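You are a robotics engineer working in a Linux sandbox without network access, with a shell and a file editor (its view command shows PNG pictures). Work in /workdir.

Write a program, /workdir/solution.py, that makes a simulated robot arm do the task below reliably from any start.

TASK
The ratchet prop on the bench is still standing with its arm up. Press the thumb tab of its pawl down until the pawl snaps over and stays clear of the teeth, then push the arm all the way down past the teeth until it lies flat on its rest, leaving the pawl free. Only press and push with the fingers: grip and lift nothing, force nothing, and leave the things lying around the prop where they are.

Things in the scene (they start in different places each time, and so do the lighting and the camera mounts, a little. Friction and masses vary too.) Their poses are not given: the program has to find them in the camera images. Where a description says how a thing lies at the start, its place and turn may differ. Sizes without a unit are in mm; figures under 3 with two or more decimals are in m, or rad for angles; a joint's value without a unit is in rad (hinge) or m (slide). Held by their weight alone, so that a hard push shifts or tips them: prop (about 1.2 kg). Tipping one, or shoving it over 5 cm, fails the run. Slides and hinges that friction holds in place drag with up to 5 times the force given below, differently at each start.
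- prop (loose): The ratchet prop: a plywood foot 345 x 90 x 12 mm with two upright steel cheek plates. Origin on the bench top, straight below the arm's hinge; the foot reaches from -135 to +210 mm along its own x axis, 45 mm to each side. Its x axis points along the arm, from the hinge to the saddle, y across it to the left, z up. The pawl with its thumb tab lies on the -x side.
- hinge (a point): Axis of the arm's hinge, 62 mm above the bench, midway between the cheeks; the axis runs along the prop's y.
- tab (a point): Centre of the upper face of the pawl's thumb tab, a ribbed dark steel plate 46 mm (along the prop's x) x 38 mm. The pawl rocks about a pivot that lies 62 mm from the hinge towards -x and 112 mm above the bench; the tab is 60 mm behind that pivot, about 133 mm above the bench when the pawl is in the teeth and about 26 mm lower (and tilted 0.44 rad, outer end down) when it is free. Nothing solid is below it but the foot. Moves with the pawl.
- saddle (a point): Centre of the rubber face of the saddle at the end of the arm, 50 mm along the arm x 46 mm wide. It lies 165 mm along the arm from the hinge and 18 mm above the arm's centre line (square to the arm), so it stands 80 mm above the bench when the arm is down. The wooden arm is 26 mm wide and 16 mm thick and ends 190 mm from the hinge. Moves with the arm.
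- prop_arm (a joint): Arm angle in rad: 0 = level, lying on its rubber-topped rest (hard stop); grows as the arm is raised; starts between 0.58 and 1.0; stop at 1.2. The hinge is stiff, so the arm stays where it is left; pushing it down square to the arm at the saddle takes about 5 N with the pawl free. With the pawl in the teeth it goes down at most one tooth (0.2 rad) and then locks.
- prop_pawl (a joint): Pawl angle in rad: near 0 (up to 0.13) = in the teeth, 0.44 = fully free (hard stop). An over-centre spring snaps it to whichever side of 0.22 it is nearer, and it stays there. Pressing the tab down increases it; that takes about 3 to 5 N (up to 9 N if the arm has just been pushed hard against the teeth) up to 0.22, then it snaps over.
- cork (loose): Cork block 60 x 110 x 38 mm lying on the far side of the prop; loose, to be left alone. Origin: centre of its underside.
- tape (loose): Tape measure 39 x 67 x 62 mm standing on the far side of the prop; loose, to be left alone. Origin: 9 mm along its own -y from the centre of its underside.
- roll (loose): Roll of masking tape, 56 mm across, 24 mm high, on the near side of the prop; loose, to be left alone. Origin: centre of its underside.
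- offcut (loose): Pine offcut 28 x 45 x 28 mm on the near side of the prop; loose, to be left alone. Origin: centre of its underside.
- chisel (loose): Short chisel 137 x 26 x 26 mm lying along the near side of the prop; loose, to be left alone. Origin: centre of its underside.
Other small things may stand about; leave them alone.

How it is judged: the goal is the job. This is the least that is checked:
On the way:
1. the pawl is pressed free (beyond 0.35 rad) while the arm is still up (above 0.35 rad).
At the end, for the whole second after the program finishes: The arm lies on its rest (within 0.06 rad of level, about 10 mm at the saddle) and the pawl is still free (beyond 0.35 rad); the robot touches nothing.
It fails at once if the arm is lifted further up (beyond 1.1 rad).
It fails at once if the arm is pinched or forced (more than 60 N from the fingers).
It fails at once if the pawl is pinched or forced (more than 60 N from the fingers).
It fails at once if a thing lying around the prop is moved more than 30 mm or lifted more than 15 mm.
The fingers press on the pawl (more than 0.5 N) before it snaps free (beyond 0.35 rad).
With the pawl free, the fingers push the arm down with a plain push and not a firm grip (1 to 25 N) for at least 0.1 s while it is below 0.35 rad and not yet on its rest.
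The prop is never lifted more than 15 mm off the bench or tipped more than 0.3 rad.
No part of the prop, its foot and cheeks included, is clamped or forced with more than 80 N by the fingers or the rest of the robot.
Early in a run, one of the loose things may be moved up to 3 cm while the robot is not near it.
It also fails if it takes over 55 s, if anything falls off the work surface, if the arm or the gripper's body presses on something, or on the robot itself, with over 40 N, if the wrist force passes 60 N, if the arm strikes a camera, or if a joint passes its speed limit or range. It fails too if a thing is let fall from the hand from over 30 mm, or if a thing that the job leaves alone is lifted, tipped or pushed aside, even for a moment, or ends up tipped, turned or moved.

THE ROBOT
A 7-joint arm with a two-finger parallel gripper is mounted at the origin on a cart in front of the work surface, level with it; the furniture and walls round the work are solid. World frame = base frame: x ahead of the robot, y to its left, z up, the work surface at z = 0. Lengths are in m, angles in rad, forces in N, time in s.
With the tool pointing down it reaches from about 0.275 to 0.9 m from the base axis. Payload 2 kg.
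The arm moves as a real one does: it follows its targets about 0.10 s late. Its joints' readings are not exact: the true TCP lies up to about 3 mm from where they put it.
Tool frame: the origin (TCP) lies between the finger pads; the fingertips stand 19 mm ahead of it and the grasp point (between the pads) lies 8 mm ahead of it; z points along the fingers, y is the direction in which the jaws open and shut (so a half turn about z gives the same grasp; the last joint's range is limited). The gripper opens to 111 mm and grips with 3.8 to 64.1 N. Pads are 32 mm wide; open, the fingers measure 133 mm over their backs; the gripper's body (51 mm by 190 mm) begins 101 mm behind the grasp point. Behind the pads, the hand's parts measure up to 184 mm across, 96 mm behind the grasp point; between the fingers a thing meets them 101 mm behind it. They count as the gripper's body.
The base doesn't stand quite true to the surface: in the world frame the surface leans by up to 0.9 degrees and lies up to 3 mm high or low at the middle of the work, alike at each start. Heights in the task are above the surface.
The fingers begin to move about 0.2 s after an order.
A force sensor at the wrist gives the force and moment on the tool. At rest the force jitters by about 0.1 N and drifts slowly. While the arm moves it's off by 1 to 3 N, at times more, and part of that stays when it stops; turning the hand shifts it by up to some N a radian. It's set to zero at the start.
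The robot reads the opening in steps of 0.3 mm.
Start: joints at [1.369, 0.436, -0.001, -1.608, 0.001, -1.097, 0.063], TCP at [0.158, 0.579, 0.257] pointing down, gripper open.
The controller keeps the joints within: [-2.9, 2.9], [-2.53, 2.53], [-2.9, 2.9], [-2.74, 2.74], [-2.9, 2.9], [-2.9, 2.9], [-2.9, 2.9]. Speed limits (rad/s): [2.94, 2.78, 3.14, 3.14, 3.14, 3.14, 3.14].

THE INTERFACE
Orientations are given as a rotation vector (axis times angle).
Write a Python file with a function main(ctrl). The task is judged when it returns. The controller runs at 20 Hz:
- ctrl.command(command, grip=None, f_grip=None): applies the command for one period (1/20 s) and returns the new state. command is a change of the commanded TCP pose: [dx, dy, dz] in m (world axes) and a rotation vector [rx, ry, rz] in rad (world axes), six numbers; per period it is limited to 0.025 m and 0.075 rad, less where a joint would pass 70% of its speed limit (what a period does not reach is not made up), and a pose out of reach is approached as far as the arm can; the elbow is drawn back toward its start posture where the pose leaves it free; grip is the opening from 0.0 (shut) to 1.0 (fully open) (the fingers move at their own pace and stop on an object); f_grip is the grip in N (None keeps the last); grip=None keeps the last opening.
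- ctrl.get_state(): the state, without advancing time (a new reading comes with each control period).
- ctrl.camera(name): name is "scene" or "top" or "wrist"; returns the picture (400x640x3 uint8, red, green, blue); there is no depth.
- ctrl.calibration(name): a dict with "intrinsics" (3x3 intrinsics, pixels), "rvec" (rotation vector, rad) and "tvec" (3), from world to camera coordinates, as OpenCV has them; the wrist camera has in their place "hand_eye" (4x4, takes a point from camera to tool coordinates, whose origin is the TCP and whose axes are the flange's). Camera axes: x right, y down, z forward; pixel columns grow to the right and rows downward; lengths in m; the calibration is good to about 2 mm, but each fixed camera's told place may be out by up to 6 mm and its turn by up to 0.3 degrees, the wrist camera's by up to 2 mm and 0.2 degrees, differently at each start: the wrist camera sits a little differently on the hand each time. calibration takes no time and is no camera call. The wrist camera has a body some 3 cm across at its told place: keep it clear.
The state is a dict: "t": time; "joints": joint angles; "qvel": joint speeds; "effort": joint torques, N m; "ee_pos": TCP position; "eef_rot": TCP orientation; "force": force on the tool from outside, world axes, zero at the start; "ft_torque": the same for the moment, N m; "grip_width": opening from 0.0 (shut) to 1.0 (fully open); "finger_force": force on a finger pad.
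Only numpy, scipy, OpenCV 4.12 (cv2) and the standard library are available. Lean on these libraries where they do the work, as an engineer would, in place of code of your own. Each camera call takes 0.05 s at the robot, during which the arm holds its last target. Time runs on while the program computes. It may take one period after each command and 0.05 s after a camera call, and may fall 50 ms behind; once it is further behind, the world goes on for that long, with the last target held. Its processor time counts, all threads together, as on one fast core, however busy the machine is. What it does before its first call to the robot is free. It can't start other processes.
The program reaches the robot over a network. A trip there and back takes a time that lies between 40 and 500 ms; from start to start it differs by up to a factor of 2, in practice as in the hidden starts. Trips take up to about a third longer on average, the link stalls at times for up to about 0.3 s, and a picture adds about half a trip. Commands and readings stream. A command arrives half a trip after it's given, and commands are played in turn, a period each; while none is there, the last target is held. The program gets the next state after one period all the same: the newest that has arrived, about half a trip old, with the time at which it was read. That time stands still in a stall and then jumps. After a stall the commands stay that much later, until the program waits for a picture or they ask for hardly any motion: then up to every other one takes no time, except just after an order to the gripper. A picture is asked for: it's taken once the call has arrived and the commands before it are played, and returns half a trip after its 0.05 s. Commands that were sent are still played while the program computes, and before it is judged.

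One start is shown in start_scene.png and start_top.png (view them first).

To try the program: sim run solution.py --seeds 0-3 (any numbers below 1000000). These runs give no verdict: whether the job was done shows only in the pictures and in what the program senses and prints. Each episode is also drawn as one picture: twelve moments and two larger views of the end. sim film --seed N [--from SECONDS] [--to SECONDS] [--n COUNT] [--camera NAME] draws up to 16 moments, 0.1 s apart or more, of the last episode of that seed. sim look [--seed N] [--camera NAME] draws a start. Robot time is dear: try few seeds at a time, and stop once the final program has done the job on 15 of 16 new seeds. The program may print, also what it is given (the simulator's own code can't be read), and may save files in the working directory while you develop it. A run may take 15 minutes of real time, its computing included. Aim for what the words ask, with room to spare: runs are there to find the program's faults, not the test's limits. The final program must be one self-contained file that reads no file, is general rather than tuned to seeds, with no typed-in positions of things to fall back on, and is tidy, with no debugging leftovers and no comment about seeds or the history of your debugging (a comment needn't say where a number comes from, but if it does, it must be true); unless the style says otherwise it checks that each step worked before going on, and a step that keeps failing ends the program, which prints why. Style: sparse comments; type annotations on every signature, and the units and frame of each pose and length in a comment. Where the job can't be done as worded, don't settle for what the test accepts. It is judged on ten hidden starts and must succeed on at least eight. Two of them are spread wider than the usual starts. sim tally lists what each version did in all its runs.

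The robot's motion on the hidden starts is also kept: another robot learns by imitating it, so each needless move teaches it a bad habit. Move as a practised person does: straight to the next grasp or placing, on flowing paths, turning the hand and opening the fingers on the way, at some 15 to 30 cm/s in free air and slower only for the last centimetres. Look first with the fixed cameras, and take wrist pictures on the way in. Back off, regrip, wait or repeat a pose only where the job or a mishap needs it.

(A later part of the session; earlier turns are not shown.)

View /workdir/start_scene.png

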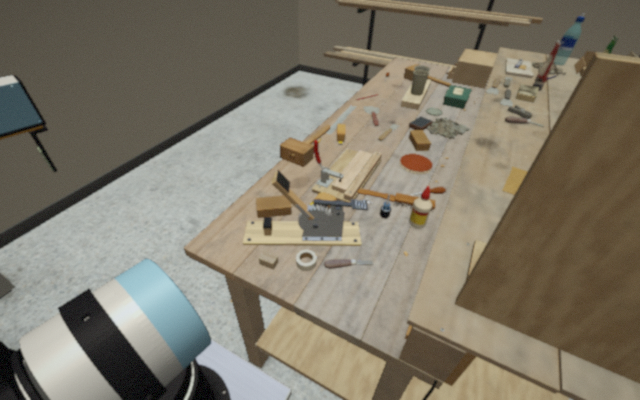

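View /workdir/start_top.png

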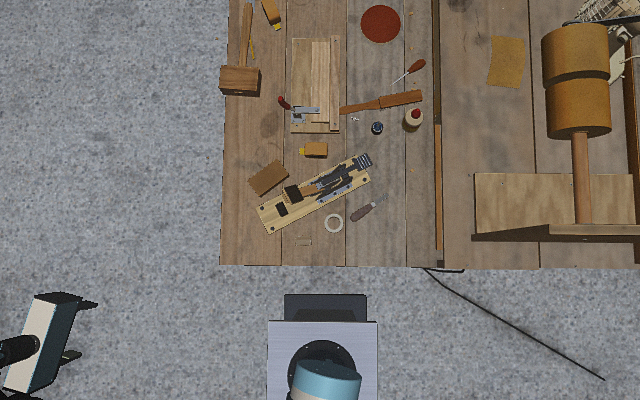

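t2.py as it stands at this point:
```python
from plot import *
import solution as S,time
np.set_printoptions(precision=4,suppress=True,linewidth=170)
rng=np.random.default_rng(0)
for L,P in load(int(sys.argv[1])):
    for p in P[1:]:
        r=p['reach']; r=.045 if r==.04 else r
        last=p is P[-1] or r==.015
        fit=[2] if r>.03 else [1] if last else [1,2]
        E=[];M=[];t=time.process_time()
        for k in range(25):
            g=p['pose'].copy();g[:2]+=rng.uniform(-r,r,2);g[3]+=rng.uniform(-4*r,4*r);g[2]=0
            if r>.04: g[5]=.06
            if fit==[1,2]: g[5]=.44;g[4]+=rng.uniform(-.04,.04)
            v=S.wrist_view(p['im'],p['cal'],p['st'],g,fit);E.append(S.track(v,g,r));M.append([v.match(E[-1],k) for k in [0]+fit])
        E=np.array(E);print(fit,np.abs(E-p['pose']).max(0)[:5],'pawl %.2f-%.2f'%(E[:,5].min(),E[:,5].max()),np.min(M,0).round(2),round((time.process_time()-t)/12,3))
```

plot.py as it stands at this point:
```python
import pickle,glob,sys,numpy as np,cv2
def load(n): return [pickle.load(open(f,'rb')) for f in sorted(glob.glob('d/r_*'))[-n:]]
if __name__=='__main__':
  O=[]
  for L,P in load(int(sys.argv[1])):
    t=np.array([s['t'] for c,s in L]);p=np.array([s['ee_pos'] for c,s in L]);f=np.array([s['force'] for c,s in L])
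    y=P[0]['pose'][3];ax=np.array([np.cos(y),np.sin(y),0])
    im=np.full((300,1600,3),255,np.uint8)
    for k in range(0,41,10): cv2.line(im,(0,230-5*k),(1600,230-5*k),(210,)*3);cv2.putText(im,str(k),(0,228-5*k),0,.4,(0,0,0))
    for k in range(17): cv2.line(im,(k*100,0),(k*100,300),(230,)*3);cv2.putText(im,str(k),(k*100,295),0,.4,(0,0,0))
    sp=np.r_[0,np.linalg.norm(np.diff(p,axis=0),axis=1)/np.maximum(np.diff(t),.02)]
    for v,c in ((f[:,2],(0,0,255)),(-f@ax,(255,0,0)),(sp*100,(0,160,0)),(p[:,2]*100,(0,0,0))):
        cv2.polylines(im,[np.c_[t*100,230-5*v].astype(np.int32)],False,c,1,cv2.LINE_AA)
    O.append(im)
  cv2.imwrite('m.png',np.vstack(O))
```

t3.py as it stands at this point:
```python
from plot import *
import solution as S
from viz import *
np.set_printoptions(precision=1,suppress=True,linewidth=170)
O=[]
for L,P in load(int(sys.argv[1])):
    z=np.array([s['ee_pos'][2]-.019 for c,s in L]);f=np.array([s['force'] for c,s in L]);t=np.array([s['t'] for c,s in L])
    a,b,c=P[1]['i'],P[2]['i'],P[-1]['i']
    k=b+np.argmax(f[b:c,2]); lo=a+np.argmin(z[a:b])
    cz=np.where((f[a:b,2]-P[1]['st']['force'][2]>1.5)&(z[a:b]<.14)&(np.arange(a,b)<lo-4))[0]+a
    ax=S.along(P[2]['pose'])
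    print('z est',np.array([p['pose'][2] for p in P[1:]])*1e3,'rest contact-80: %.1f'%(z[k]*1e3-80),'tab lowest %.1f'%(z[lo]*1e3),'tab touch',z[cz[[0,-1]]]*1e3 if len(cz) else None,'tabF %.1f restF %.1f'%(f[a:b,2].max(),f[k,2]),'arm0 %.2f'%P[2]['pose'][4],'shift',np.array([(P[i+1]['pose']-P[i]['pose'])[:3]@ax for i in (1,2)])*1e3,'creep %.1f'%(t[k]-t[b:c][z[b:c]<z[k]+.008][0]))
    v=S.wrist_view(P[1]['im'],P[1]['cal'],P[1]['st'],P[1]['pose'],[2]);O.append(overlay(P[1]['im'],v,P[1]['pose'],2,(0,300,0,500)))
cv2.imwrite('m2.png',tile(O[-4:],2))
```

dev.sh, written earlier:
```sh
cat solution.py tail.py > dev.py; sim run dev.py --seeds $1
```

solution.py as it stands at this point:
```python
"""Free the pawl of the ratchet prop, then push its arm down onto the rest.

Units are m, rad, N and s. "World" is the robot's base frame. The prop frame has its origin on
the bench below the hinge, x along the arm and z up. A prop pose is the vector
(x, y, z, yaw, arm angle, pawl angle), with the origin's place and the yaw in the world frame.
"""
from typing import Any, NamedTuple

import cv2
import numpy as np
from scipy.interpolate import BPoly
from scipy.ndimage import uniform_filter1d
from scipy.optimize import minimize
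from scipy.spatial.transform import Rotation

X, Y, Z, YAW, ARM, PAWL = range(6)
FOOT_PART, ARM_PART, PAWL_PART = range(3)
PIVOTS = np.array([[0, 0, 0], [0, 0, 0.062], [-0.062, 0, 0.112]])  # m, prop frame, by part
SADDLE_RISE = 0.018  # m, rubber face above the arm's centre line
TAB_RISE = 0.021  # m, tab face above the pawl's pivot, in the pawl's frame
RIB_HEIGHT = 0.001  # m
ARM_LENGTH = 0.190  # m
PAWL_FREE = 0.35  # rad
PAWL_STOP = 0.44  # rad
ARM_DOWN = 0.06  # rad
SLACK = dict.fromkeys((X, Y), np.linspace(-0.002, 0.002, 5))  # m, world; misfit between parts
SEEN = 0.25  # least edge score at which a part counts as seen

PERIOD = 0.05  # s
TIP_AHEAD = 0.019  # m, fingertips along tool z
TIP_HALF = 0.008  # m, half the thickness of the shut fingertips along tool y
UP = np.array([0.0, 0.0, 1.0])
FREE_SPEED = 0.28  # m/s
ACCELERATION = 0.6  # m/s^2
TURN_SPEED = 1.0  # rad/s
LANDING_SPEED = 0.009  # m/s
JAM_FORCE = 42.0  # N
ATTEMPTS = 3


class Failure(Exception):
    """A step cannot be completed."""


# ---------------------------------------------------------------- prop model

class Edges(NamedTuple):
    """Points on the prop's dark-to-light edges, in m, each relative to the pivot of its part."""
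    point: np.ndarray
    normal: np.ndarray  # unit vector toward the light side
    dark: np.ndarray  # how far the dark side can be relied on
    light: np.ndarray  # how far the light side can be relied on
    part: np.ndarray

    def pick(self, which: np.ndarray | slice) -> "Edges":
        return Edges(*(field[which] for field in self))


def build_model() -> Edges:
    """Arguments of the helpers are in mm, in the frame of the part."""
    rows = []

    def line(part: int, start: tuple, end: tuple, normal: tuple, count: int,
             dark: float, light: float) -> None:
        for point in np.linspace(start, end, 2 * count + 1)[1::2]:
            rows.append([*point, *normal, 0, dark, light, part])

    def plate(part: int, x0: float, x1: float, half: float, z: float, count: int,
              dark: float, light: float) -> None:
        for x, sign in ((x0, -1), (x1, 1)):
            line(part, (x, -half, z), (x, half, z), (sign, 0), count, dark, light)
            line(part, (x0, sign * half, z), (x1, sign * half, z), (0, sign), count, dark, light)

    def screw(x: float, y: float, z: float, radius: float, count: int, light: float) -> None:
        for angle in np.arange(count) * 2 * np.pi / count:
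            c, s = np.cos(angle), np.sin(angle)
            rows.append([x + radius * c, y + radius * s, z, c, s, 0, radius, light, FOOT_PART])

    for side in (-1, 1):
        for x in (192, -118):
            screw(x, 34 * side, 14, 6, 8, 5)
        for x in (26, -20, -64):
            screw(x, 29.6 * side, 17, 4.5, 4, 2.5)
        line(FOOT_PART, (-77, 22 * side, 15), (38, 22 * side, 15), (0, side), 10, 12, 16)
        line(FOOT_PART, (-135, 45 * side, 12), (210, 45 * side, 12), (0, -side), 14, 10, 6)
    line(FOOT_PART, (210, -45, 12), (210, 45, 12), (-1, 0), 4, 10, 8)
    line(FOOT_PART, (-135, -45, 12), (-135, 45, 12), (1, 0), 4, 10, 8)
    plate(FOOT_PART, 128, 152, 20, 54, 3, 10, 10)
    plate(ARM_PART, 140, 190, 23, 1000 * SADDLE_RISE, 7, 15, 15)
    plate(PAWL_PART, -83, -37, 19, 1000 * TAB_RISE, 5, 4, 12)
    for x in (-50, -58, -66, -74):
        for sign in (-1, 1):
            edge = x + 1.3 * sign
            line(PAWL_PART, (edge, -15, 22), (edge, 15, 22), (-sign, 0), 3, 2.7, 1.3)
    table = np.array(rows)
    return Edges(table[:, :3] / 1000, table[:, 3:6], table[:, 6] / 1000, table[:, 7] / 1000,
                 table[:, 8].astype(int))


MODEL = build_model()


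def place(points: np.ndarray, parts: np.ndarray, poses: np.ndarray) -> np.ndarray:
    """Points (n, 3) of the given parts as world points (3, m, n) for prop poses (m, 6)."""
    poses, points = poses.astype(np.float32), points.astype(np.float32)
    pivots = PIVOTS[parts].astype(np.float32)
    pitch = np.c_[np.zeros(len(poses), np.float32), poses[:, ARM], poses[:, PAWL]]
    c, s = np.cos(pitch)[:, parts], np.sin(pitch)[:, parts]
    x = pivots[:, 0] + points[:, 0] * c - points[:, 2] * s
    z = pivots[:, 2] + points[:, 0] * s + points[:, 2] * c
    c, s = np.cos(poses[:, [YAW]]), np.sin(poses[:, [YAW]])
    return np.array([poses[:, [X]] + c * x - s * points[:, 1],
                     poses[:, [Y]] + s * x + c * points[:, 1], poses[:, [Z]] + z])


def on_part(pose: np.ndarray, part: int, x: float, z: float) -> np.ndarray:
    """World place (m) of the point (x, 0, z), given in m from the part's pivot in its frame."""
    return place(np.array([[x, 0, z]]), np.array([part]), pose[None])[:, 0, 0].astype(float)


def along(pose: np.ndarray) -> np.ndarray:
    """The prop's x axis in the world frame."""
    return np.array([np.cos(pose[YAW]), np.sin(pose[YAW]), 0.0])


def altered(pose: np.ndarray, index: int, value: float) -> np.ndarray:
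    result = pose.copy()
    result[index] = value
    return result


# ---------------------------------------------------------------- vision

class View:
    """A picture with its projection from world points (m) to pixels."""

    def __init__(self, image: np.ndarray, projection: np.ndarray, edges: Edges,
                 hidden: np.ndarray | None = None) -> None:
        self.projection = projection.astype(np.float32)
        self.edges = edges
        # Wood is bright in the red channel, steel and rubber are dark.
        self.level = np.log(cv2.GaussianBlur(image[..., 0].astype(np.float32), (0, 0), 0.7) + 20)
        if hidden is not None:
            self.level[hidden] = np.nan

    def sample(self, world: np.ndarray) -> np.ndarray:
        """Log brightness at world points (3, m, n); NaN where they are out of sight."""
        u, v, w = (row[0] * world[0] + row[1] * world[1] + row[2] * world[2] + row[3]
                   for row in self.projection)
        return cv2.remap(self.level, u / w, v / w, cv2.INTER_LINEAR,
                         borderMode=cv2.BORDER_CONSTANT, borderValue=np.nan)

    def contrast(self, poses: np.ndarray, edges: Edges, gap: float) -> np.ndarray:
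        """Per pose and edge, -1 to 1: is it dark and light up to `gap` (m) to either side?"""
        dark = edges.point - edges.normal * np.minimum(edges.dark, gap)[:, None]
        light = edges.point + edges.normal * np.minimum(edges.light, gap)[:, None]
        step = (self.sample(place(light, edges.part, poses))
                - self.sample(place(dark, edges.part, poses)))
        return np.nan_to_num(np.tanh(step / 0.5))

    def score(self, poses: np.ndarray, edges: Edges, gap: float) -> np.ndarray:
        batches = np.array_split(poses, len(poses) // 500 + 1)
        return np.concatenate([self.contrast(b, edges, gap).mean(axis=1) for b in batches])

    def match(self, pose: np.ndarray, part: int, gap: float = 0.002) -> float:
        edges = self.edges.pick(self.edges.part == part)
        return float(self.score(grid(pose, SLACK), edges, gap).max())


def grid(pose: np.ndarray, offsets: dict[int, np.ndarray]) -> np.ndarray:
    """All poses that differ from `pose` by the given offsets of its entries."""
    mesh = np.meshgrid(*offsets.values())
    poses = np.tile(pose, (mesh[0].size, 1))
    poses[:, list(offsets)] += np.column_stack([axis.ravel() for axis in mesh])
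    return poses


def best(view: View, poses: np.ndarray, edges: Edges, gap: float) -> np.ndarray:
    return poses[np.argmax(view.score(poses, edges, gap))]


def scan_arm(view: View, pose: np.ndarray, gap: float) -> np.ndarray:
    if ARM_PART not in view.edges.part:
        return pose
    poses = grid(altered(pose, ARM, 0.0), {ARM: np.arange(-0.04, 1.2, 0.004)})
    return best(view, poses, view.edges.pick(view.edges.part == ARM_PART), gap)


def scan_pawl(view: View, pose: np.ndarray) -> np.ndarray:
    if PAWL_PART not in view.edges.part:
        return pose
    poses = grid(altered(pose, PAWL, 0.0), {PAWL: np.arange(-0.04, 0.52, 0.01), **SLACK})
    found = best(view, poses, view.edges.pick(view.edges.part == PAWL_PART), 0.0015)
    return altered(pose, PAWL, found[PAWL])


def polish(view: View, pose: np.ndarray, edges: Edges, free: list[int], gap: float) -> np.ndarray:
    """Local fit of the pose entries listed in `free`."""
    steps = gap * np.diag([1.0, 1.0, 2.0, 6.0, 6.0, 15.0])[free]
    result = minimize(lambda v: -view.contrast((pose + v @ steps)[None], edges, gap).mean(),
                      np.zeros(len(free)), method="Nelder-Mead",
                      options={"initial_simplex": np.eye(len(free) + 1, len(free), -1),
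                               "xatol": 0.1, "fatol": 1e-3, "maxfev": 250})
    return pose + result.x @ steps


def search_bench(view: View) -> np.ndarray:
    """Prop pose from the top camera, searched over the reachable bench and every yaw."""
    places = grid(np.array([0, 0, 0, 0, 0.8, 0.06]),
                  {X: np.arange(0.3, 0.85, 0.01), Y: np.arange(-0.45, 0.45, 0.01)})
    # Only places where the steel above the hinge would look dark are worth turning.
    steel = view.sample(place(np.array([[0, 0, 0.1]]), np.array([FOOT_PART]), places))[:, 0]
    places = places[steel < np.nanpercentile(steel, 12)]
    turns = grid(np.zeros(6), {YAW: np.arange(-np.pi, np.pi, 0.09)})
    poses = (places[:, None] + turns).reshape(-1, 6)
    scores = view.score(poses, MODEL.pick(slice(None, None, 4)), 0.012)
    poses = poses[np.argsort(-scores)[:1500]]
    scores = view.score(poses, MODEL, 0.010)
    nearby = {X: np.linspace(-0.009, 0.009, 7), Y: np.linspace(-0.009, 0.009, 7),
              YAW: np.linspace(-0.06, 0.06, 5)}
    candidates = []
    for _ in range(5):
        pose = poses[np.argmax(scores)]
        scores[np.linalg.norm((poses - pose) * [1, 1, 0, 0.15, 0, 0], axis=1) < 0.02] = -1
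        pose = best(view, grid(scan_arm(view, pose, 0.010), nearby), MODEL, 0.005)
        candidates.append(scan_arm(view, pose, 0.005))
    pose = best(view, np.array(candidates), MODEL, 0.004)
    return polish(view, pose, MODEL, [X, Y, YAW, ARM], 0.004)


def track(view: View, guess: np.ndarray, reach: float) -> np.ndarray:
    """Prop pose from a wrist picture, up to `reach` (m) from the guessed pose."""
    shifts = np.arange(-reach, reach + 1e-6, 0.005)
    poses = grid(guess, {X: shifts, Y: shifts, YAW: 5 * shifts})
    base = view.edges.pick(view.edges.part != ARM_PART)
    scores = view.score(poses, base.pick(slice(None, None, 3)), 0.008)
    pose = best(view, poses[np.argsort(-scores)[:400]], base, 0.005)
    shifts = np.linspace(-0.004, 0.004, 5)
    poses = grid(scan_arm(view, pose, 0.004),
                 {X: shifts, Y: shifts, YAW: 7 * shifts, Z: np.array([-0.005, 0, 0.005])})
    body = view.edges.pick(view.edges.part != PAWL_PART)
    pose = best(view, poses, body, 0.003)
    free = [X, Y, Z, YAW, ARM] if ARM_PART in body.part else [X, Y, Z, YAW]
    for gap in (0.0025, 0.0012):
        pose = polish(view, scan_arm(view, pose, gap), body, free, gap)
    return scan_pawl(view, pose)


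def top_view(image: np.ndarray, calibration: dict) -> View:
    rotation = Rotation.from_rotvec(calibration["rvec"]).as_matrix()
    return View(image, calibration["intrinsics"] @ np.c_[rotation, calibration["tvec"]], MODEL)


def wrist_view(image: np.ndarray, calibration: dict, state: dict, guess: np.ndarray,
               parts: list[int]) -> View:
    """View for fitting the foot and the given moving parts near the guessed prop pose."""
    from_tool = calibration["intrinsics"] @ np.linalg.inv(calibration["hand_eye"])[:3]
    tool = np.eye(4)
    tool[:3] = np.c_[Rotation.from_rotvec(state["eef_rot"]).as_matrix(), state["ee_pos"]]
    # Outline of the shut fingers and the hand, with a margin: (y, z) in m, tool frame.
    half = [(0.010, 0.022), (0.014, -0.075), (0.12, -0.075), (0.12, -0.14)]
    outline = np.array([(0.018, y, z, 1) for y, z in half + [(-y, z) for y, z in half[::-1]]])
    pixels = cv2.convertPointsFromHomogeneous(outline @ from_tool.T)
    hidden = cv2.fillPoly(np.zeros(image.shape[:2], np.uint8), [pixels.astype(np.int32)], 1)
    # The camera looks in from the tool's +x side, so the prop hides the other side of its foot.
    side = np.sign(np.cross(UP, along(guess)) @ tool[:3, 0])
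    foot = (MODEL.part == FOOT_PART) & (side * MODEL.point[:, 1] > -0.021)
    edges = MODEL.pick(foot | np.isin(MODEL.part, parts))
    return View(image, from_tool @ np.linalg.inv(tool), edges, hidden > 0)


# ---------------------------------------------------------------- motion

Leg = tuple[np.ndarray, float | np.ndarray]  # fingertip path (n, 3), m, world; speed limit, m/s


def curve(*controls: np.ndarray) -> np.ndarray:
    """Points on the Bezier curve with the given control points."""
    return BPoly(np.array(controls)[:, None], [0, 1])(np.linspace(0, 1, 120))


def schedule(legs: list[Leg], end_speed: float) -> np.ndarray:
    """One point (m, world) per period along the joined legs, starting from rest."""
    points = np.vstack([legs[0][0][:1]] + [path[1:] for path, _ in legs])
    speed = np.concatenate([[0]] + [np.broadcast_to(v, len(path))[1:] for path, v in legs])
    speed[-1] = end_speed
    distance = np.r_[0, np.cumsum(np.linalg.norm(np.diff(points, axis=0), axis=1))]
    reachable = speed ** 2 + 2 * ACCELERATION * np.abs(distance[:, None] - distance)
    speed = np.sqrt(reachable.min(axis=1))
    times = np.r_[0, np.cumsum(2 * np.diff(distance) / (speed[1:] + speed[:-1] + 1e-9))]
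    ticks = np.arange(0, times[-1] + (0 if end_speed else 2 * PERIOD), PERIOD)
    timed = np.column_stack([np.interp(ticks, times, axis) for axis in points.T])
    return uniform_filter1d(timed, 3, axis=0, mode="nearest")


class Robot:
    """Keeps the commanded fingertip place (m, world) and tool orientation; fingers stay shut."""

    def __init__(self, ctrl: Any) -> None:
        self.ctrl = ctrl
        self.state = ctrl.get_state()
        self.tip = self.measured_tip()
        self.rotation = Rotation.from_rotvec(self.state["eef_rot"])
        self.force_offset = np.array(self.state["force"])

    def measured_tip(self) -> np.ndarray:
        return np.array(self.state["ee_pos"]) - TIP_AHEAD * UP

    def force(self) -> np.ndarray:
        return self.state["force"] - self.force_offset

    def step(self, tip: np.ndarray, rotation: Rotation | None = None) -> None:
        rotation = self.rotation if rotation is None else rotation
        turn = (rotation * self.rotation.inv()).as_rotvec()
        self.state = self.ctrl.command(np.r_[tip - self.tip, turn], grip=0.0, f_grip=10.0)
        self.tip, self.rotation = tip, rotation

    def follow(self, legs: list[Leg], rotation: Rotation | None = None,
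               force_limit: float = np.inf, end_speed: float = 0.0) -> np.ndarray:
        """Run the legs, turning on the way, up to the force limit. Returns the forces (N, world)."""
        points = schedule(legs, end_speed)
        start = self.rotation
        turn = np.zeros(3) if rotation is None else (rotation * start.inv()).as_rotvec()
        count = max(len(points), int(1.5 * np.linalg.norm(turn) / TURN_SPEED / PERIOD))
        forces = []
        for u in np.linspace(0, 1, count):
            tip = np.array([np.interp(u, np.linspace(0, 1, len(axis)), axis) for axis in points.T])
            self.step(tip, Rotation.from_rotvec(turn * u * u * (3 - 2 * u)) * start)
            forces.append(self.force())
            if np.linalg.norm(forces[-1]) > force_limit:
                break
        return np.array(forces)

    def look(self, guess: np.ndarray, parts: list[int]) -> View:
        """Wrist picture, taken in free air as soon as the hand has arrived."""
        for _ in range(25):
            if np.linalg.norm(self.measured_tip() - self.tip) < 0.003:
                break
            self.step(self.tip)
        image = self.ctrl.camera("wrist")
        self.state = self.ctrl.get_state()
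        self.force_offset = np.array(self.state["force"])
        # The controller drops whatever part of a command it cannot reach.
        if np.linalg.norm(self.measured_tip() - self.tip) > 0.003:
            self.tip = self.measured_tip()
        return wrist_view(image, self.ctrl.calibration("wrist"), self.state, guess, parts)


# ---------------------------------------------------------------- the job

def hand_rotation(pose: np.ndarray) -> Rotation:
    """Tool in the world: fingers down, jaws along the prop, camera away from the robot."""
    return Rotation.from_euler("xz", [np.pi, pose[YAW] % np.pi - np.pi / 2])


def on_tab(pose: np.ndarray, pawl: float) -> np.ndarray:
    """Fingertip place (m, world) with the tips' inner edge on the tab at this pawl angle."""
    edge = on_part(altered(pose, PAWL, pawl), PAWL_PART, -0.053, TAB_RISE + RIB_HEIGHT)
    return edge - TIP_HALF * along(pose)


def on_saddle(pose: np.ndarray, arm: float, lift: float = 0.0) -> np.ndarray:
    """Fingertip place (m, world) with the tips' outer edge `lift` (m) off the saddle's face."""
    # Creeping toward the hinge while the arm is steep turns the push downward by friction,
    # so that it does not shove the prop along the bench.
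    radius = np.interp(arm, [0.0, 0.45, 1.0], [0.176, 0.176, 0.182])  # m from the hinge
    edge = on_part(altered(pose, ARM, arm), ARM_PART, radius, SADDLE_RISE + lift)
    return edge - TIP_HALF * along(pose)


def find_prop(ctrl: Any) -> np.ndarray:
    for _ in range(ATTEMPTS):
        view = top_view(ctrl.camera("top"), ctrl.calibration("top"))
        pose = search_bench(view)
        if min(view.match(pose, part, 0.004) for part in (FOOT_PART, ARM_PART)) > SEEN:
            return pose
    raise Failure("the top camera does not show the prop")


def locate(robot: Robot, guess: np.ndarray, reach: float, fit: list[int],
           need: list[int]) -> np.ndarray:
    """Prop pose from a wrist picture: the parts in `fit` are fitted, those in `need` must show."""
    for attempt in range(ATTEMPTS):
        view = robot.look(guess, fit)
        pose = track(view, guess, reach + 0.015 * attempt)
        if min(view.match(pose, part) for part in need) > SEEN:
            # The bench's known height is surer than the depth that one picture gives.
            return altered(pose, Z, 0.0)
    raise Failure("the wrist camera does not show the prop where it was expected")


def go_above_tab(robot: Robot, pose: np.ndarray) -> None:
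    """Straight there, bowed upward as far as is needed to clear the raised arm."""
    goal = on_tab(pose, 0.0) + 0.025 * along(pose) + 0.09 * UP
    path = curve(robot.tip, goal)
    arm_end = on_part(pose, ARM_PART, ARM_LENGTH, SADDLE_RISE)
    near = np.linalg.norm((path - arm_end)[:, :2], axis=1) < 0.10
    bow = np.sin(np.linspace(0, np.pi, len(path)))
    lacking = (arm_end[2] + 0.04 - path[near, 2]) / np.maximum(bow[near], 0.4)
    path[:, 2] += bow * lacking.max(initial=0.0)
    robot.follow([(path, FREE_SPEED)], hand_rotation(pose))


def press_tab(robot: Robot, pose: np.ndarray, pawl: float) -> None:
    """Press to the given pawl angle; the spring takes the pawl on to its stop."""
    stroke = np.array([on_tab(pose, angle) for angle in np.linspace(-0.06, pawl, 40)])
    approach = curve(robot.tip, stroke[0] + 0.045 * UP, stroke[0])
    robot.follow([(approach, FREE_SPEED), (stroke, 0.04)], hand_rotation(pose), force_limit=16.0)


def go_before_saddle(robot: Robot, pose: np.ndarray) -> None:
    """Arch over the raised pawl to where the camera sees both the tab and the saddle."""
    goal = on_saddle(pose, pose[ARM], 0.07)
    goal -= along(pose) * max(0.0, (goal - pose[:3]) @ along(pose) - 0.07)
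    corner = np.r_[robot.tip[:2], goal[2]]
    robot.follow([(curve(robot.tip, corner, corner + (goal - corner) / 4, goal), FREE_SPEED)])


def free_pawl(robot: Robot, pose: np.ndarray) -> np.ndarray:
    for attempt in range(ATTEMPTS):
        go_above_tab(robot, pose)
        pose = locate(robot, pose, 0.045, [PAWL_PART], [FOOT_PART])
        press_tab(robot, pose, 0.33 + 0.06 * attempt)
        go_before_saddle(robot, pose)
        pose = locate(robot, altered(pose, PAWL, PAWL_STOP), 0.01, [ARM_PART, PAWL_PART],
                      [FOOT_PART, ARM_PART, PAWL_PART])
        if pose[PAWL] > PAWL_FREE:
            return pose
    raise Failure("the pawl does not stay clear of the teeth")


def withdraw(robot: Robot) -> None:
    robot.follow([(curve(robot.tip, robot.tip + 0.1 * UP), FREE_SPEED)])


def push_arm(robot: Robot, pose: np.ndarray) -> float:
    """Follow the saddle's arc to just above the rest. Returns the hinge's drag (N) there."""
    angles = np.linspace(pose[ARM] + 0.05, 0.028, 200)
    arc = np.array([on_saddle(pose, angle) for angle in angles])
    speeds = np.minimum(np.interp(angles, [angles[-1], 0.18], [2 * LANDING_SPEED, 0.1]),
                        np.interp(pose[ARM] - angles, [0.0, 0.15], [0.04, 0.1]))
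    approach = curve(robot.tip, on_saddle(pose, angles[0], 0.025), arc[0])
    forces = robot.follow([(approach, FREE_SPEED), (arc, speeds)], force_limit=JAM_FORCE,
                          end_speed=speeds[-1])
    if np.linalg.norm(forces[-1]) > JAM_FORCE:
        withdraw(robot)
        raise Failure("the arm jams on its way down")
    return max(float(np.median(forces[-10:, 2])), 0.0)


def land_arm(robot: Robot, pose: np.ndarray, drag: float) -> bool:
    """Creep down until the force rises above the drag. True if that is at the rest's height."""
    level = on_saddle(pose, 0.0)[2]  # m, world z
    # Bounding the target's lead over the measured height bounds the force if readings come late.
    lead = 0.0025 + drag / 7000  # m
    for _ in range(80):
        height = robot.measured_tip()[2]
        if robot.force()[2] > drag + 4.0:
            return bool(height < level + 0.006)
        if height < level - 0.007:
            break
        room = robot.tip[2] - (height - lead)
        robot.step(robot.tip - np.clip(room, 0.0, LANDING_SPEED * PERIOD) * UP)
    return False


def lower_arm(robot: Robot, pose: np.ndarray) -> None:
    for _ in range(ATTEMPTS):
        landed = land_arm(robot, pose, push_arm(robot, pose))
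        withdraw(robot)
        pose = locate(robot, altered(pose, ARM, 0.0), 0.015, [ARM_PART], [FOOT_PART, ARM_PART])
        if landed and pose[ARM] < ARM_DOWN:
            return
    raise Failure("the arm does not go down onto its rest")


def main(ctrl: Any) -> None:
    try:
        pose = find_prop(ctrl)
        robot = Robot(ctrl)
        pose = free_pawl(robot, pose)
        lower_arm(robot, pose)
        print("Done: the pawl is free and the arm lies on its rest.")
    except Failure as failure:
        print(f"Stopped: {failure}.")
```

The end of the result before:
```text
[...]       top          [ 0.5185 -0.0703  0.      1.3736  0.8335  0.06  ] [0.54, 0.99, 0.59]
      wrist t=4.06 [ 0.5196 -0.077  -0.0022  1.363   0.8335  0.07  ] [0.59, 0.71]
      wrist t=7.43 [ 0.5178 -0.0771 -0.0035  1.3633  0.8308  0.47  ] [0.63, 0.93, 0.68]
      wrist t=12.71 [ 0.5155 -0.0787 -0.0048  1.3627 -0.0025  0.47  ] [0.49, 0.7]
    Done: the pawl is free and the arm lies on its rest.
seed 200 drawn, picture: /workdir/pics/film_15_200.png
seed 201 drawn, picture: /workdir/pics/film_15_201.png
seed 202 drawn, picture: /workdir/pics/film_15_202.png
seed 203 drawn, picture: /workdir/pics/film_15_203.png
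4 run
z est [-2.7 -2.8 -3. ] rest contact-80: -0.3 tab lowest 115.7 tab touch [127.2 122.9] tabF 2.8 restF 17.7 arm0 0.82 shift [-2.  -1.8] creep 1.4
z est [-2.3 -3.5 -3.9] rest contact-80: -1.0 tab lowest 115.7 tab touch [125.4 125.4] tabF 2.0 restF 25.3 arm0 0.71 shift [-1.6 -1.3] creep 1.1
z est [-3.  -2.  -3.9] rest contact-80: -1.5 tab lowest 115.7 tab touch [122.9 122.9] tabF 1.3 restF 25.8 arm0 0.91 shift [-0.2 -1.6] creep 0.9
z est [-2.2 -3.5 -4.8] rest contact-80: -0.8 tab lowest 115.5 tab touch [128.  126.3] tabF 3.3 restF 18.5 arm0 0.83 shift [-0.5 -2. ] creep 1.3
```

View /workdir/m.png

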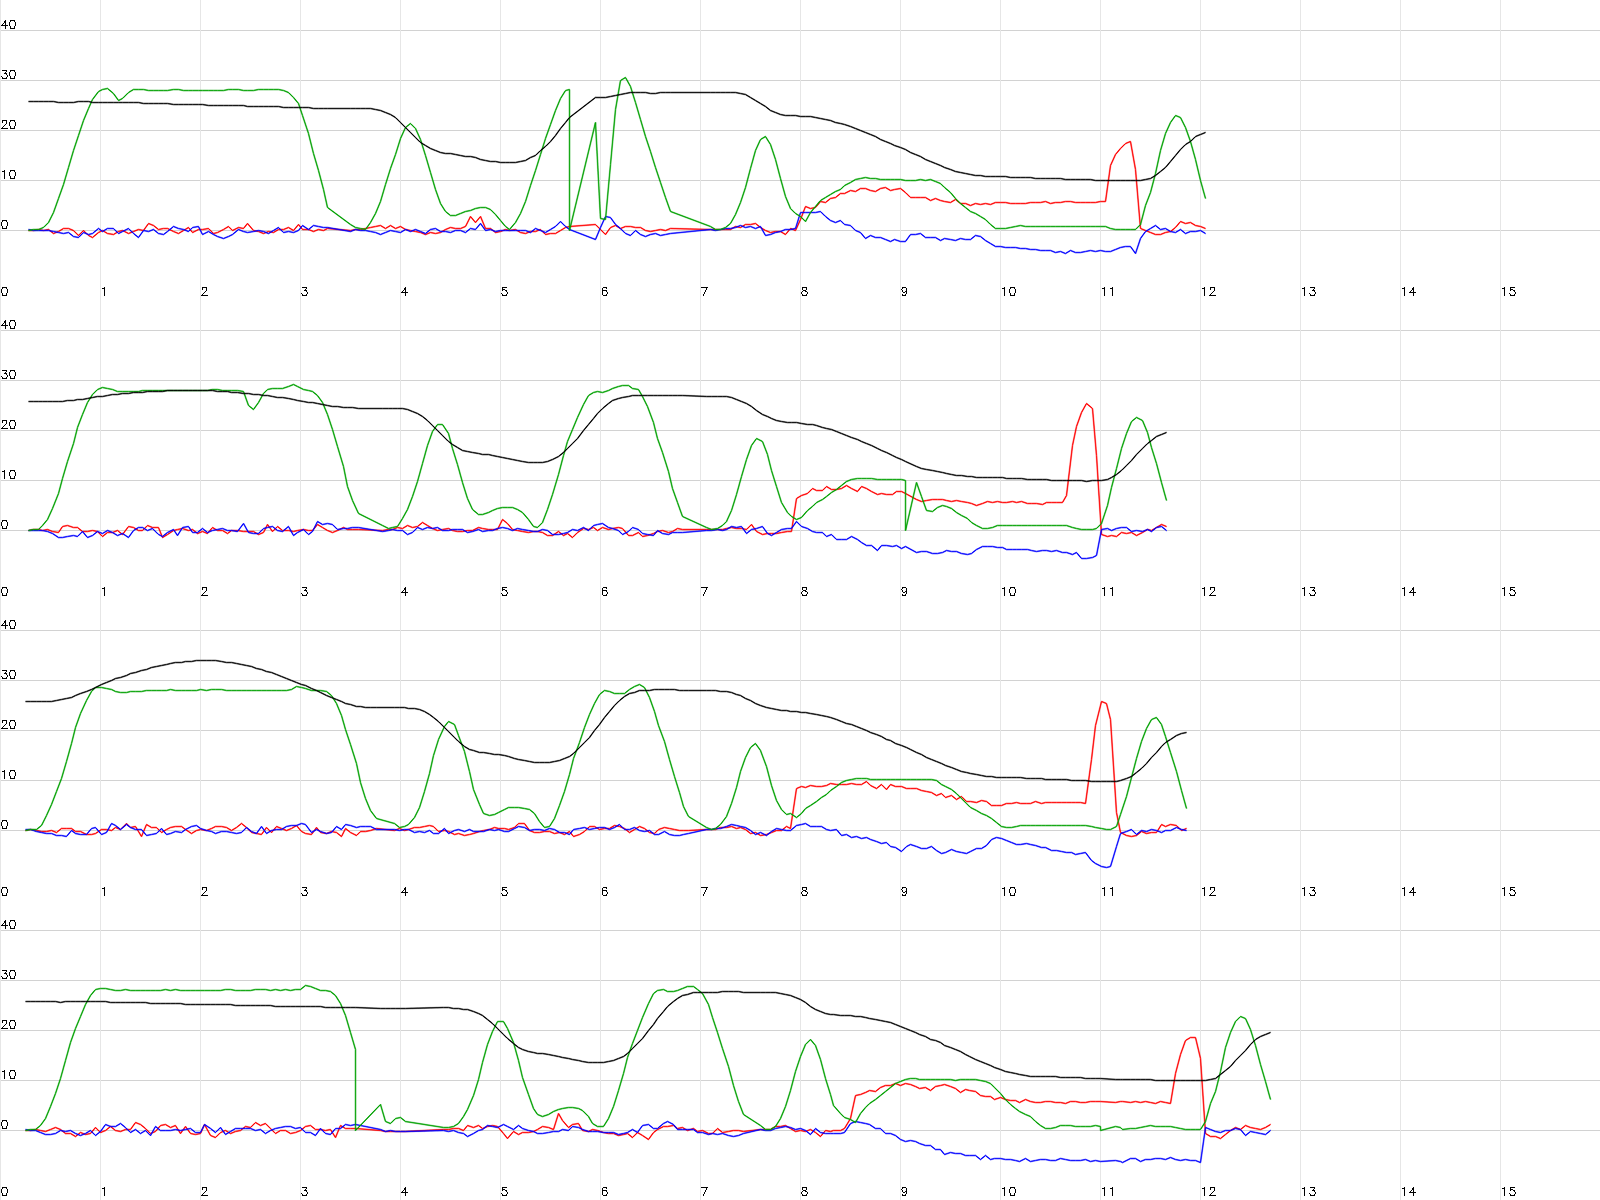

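```bash
cd /workdir; python3 - <<'E'
s=open('solution.py').read()
def rep(a,b):
    global s
    assert s.count(a)==1,a
    s=s.replace(a,b)
i=s.index("    pose = best(view, poses[np.argsort(-scores)[:400]]");j=s.index("    free = [X, Y, Z, YAW, ARM]")
s=s[:i]+'''    poses = poses[np.argsort(-scores)[:400]]
    poses = poses[np.argsort(-view.score(poses, base, 0.006))[:4]]
    shifts = np.linspace(-0.004, 0.004, 5)
    nearby = {X: shifts, Y: shifts, YAW: 6 * shifts, Z: np.array([-0.004, 0.002])}
    body = view.edges.pick(view.edges.part != PAWL_PART)
    poses = np.vstack([grid(scan_arm(view, pose, 0.005), nearby) for pose in poses])
    pose = best(view, poses, body, 0.003)
'''+s[j:]
rep('''    # Creeping toward the hinge while the arm is steep turns the push downward by friction,
    # so that it does not shove the prop along the bench.
    radius = np.interp(arm, [0.0, 0.45, 1.0], [0.176, 0.176, 0.182])  # m from the hinge
''','''    # Bearing toward the hinge while the arm is steep turns the push downward by friction,
    # so that it does not shove the prop along the bench.
    radius = np.interp(pose[ARM] - arm, [0.0, 0.2, 1.0], [0.179, 0.1765, 0.179])  # m from hinge
''')
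rep('''    near = np.linalg.norm((path - arm_end)[:, :2], axis=1) < 0.10
    bow = np.sin(np.linspace(0, np.pi, len(path)))
''','''    distance = np.linalg.norm((path - arm_end)[:, :2], axis=1)
    near = distance < 0.10
    crest = np.clip(np.argmin(distance) / len(path), 0.5, 0.75)
    bow = np.sin(np.pi * np.linspace(0, 1, len(path)) ** (np.log(0.5) / np.log(crest)))
''')
rep("0.05, 0.028, 200","0.05, 0.022, 200")
rep("lead = 0.0025 +","lead = 0.002 +")
rep("drag + 4.0","drag + 3.5")
rep("Run the legs, turning on the way, up to the force limit. Returns the forces (N, world).","Run the legs, turning on the way, up to the force limit. Returns forces (N, world).")
open('solution.py','w').write(s)
E
python3 t2.py 13 | awk '{print}' ; awk 'length>100' solution.py; sh dev.sh 300-303; python3 plot.py 4; python3 t3.py 4
```

View /workdir/m.png

```text
[2] [0.0002 0.0008 0.002  0.0031 0.    ] pawl 0.03-0.10 [0.64 0.74] 0.078
[1, 2] [0.0002 0.0003 0.0013 0.0011 0.003 ] pawl 0.45-0.47 [0.74 0.98 0.74] 0.072
[1] [0.0004 0.0004 0.001  0.0009 0.0106] pawl 0.52-0.52 [0.55 0.76] 0.078
[2] [0.0002 0.0007 0.0013 0.0023 0.    ] pawl -0.02-0.03 [0.66 0.76] 0.081
[1, 2] [0.0001 0.0002 0.0009 0.0014 0.0041] pawl 0.44-0.45 [0.77 0.99 0.74] 0.079
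[1] [0.0001 0.0003 0.0009 0.0006 0.0243] pawl 0.57-0.57 [0.57 0.77] 0.113
[2] [0.0002 0.0006 0.0014 0.0015 0.    ] pawl 0.04-0.12 [0.55 0.68] 0.111
[1, 2] [0.0001 0.0003 0.0006 0.0005 0.0038] pawl 0.45-0.46 [0.63 0.96 0.59] 0.088
[1] [0.0001 0.0001 0.0002 0.0009 0.0089] pawl 0.52-0.52 [0.45 0.73] 0.109
[2] [0.0001 0.0005 0.0014 0.0015 0.    ] pawl -0.04-0.01 [0.63 0.77] 0.078
[1, 2] [0.0001 0.0002 0.0008 0.0006 0.005 ] pawl 0.44-0.46 [0.71 0.96 0.69] 0.075
[1] [0.0001 0.0002 0.0006 0.0009 0.0177] pawl 0.46-0.46 [0.53 0.72] 0.088
[2] [0.0001 0.0006 0.0017 0.0024 0.    ] pawl -0.01-0.01 [0.62 0.83] 0.081
[1, 2] [0.0003 0.0001 0.0011 0.0024 0.0039] pawl 0.44-0.46 [0.75 0.97 0.73] 0.075
[1] [0.0002 0.0011 0.0022 0.0037 0.02  ] pawl 0.45-0.45 [0.55 0.76] 0.086
[2] [0.0005 0.0002 0.0049 0.0013 0.    ] pawl 0.02-0.06 [0.52 0.72] 0.08
[1, 2] [0.0001 0.0002 0.0005 0.0008 0.0092] pawl 0.45-0.46 [0.68 0.96 0.7 ] 0.074
[1] [0.0001 0.0001 0.0008 0.0021 0.0249] pawl 0.45-0.45 [0.52 0.73] 0.081
[2] [0.0001 0.0007 0.001  0.0014 0.    ] pawl -0.03-0.02 [0.59 0.76] 0.078
[1, 2] [0.0002 0.0007 0.0008 0.0005 0.0066] pawl 0.45-0.47 [0.66 0.99 0.73] 0.07
[1] [0.0005 0.0007 0.0016 0.0021 0.022 ] pawl 0.47-0.47 [0.51 0.76] 0.083
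[2] [0.0004 0.0004 0.0067 0.0012 0.    ] pawl 0.07-0.10 [0.51 0.87] 0.077
[1, 2] [0.0001 0.0002 0.0005 0.0011 0.0043] pawl 0.06-0.08 [0.74 0.97 0.8 ] 0.078
[2] [0.0002 0.0007 0.0033 0.0025 0.    ] pawl 0.08-0.09 [0.63 0.81] 0.084
[1, 2] [0.0001 0.0001 0.0004 0.0012 0.0026] pawl 0.44-0.46 [0.74 0.97 0.72] 0.093
[1] [0.0002 0.0002 0.0004 0.0017 0.0217] pawl 0.45-0.45 [0.56 0.78] 0.087
[1] [0.0005 0.0004 0.0012 0.0014 0.024 ] pawl 0.45-0.45 [0.56 0.76] 0.113
[2] [0.0017 0.0006 0.0071 0.0011 0.    ] pawl 0.03-0.11 [0.72 0.46] 0.141
[1, 2] [0.0004 0.0011 0.0025 0.0013 0.0057] pawl -0.03--0.01 [0.69 0.97 0.84] 0.131
[2] [0.0001 0.0004 0.001  0.0014 0.    ] pawl -0.03-0.01 [0.61 0.84] 0.138
[1, 2] [0.0002 0.0003 0.0011 0.0006 0.0018] pawl 0.45-0.46 [0.69 0.97 0.74] 0.129
[1] [0.0003 0.001  0.0014 0.0013 0.0208] pawl 0.46-0.46 [0.68 0.53] 0.141
[1] [0.0001 0.0003 0.0005 0.001  0.0309] pawl 0.46-0.46 [0.53 0.73] 0.148
[2] [0.0001 0.0001 0.0003 0.0003 0.    ] pawl 0.02-0.03 [0.6  0.81] 0.143
[1, 2] [0.0002 0.0001 0.0003 0.0013 0.0029] pawl 0.45-0.46 [0.71 0.97 0.71] 0.126
[1] [0.0001 0.0002 0.0004 0.0029 0.0263] pawl 0.46-0.46 [0.55 0.74] 0.157
[2] [0.0004 0.0003 0.0021 0.0009 0.    ] pawl 0.09-0.13 [0.5  0.67] 0.139
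[1, 2] [0.0001 0.0001 0.0005 0.001  0.0018] pawl 0.45-0.46 [0.64 0.98 0.65] 0.123
[1] [0.0001 0.0001 0.0002 0.0009 0.0233] pawl 0.45-0.45 [0.48 0.72] 0.125
[2] [0.0002 0.0002 0.0003 0.0014 0.    ] pawl 0.07-0.09 [0.57 0.78] 0.112
[1, 2] [0.0001 0.0002 0.0004 0.0015 0.0017] pawl 0.45-0.47 [0.72 0.98 0.67] 0.087
[1] [0.0002 0.0004 0.0007 0.0023 0.0205] pawl 0.46-0.46 [0.53 0.73] 0.118
[2] [0.     0.0001 0.0003 0.001  0.    ] pawl 0.06-0.07 [0.59 0.72] 0.092
[1, 2] [0.0002 0.0001 0.0005 0.0007 0.0017] pawl 0.44-0.47 [0.63 0.93 0.66] 0.088
[1] [0.0004 0.0007 0.0013 0.0039 0.0265] pawl 0.47-0.47 [0.47 0.7 ] 0.12
seed 300: ran (12.84 s, 0.08 s of it while the program computed)
  peaks (forces smoothed over 0.04 s; joint_speed as a share of its limit): {'wrist_N': 18.6, 'joint_speed': 0.22}
  printed:
      top          [0.5463 0.0032 0.     1.3503 0.9011 0.06  ] [0.51, 0.96, 0.54]
      wrist t=3.53 [ 0.5463  0.0056 -0.0017  1.3455  0.9011  0.08  ] [0.57, 0.7]
      wrist t=6.62 [ 0.5439  0.005  -0.0012  1.3446  0.8975  0.45  ] [0.63, 0.9, 0.59]
      wrist t=11.39 [ 0.5417  0.0036 -0.0017  1.346  -0.0133  0.45  ] [0.49, 0.67]
    Done: the pawl is free and the arm lies on its rest.
seed 301: ran (13.35 s, 0.25 s of it while the program computed)
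  peaks (forces smoothed over 0.04 s; joint_speed as a share of its limit): {'wrist_N': 21.76, 'joint_speed': 0.21}
  printed:
      top          [0.5392 0.0233 0.     1.7375 0.9651 0.06  ] [0.58, 0.99, 0.65]
      wrist t=3.62 [ 0.5421  0.0328 -0.0028  1.7284  0.9651  0.01  ] [0.43, 0.61]
      wrist t=6.72 [ 0.5396  0.0319 -0.0009  1.7283  0.9556  0.46  ] [0.58, 0.94, 0.63]
      wrist t=11.83 [ 0.5373  0.0315 -0.0029  1.7268  0.0127  0.46  ] [0.4, 0.6]
    Done: the pawl is free and the arm lies on its rest.
seed 302: ran (13.55 s, 0.16 s of it while the program computed)
  peaks (forces smoothed over 0.04 s; joint_speed as a share of its limit): {'wrist_N': 16.96, 'joint_speed': 0.22}
  printed:
      top          [0.5253 0.0622 0.     1.3847 0.6814 0.06  ] [0.51, 0.88, 0.61]
      wrist t=3.62 [ 0.5158  0.0669 -0.0014  1.3738  0.6814  0.09  ] [0.56, 0.66]
      wrist t=7.08 [ 0.5135  0.0669 -0.0021  1.373   0.6735  0.45  ] [0.63, 0.91, 0.72]
      wrist t=12.00 [ 0.5119  0.0658 -0.0021  1.3711  0.0209  0.45  ] [0.5, 0.69]
    Done: the pawl is free and the arm lies on its rest.
seed 303: ran (13.22 s, 0.21 s of it while the program computed)
  peaks (forces smoothed over 0.04 s; joint_speed as a share of its limit): {'wrist_N': 20.55, 'joint_speed': 0.22}
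  printed:
      top          [0.531  0.0013 0.     1.4751 0.9303 0.06  ] [0.64, 0.99, 0.64]
      wrist t=3.54 [ 0.5271  0.0045 -0.0017  1.4684  0.9303  0.1   ] [0.64, 0.75]
      wrist t=6.67 [ 0.5247  0.0034 -0.0014  1.4692  0.9251  0.45  ] [0.71, 0.98, 0.72]
      wrist t=11.71 [ 0.522   0.0026 -0.0023  1.4692  0.0052  0.45  ] [0.53, 0.71]
    Done: the pawl is free and the arm lies on its rest.
seed 300 drawn, picture: /workdir/pics/film_19_300.png
seed 301 drawn, picture: /workdir/pics/film_19_301.png
seed 302 drawn, picture: /workdir/pics/film_19_302.png
seed 303 drawn, picture: /workdir/pics/film_19_303.png
4 run
z est [-1.7 -1.4 -2.3] rest contact-80: -0.6 tab lowest 115.8 tab touch [125.2 123.4] tabF 3.2 restF 20.8 arm0 0.93 shift [-1.3 -1. ] creep 1.0
z est [-1.7 -1.2 -1.7] rest contact-80: -0.3 tab lowest 115.8 tab touch [123.1 123.1] tabF 1.9 restF 18.4 arm0 0.90 shift [-1.1 -1.9] creep 0.9
z est [-2.8 -0.9 -2.9] rest contact-80: -0.7 tab lowest 115.6 tab touch [131.7 123.3] tabF 3.9 restF 21.8 arm0 0.96 shift [-0.5 -0. ] creep 1.0
z est [-1.4 -2.1 -2.1] rest contact-80: -0.3 tab lowest 115.9 tab touch [126.4 126.4] tabF 3.1 restF 16.8 arm0 0.67 shift [-0.5 -1.4] creep 1.4
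```

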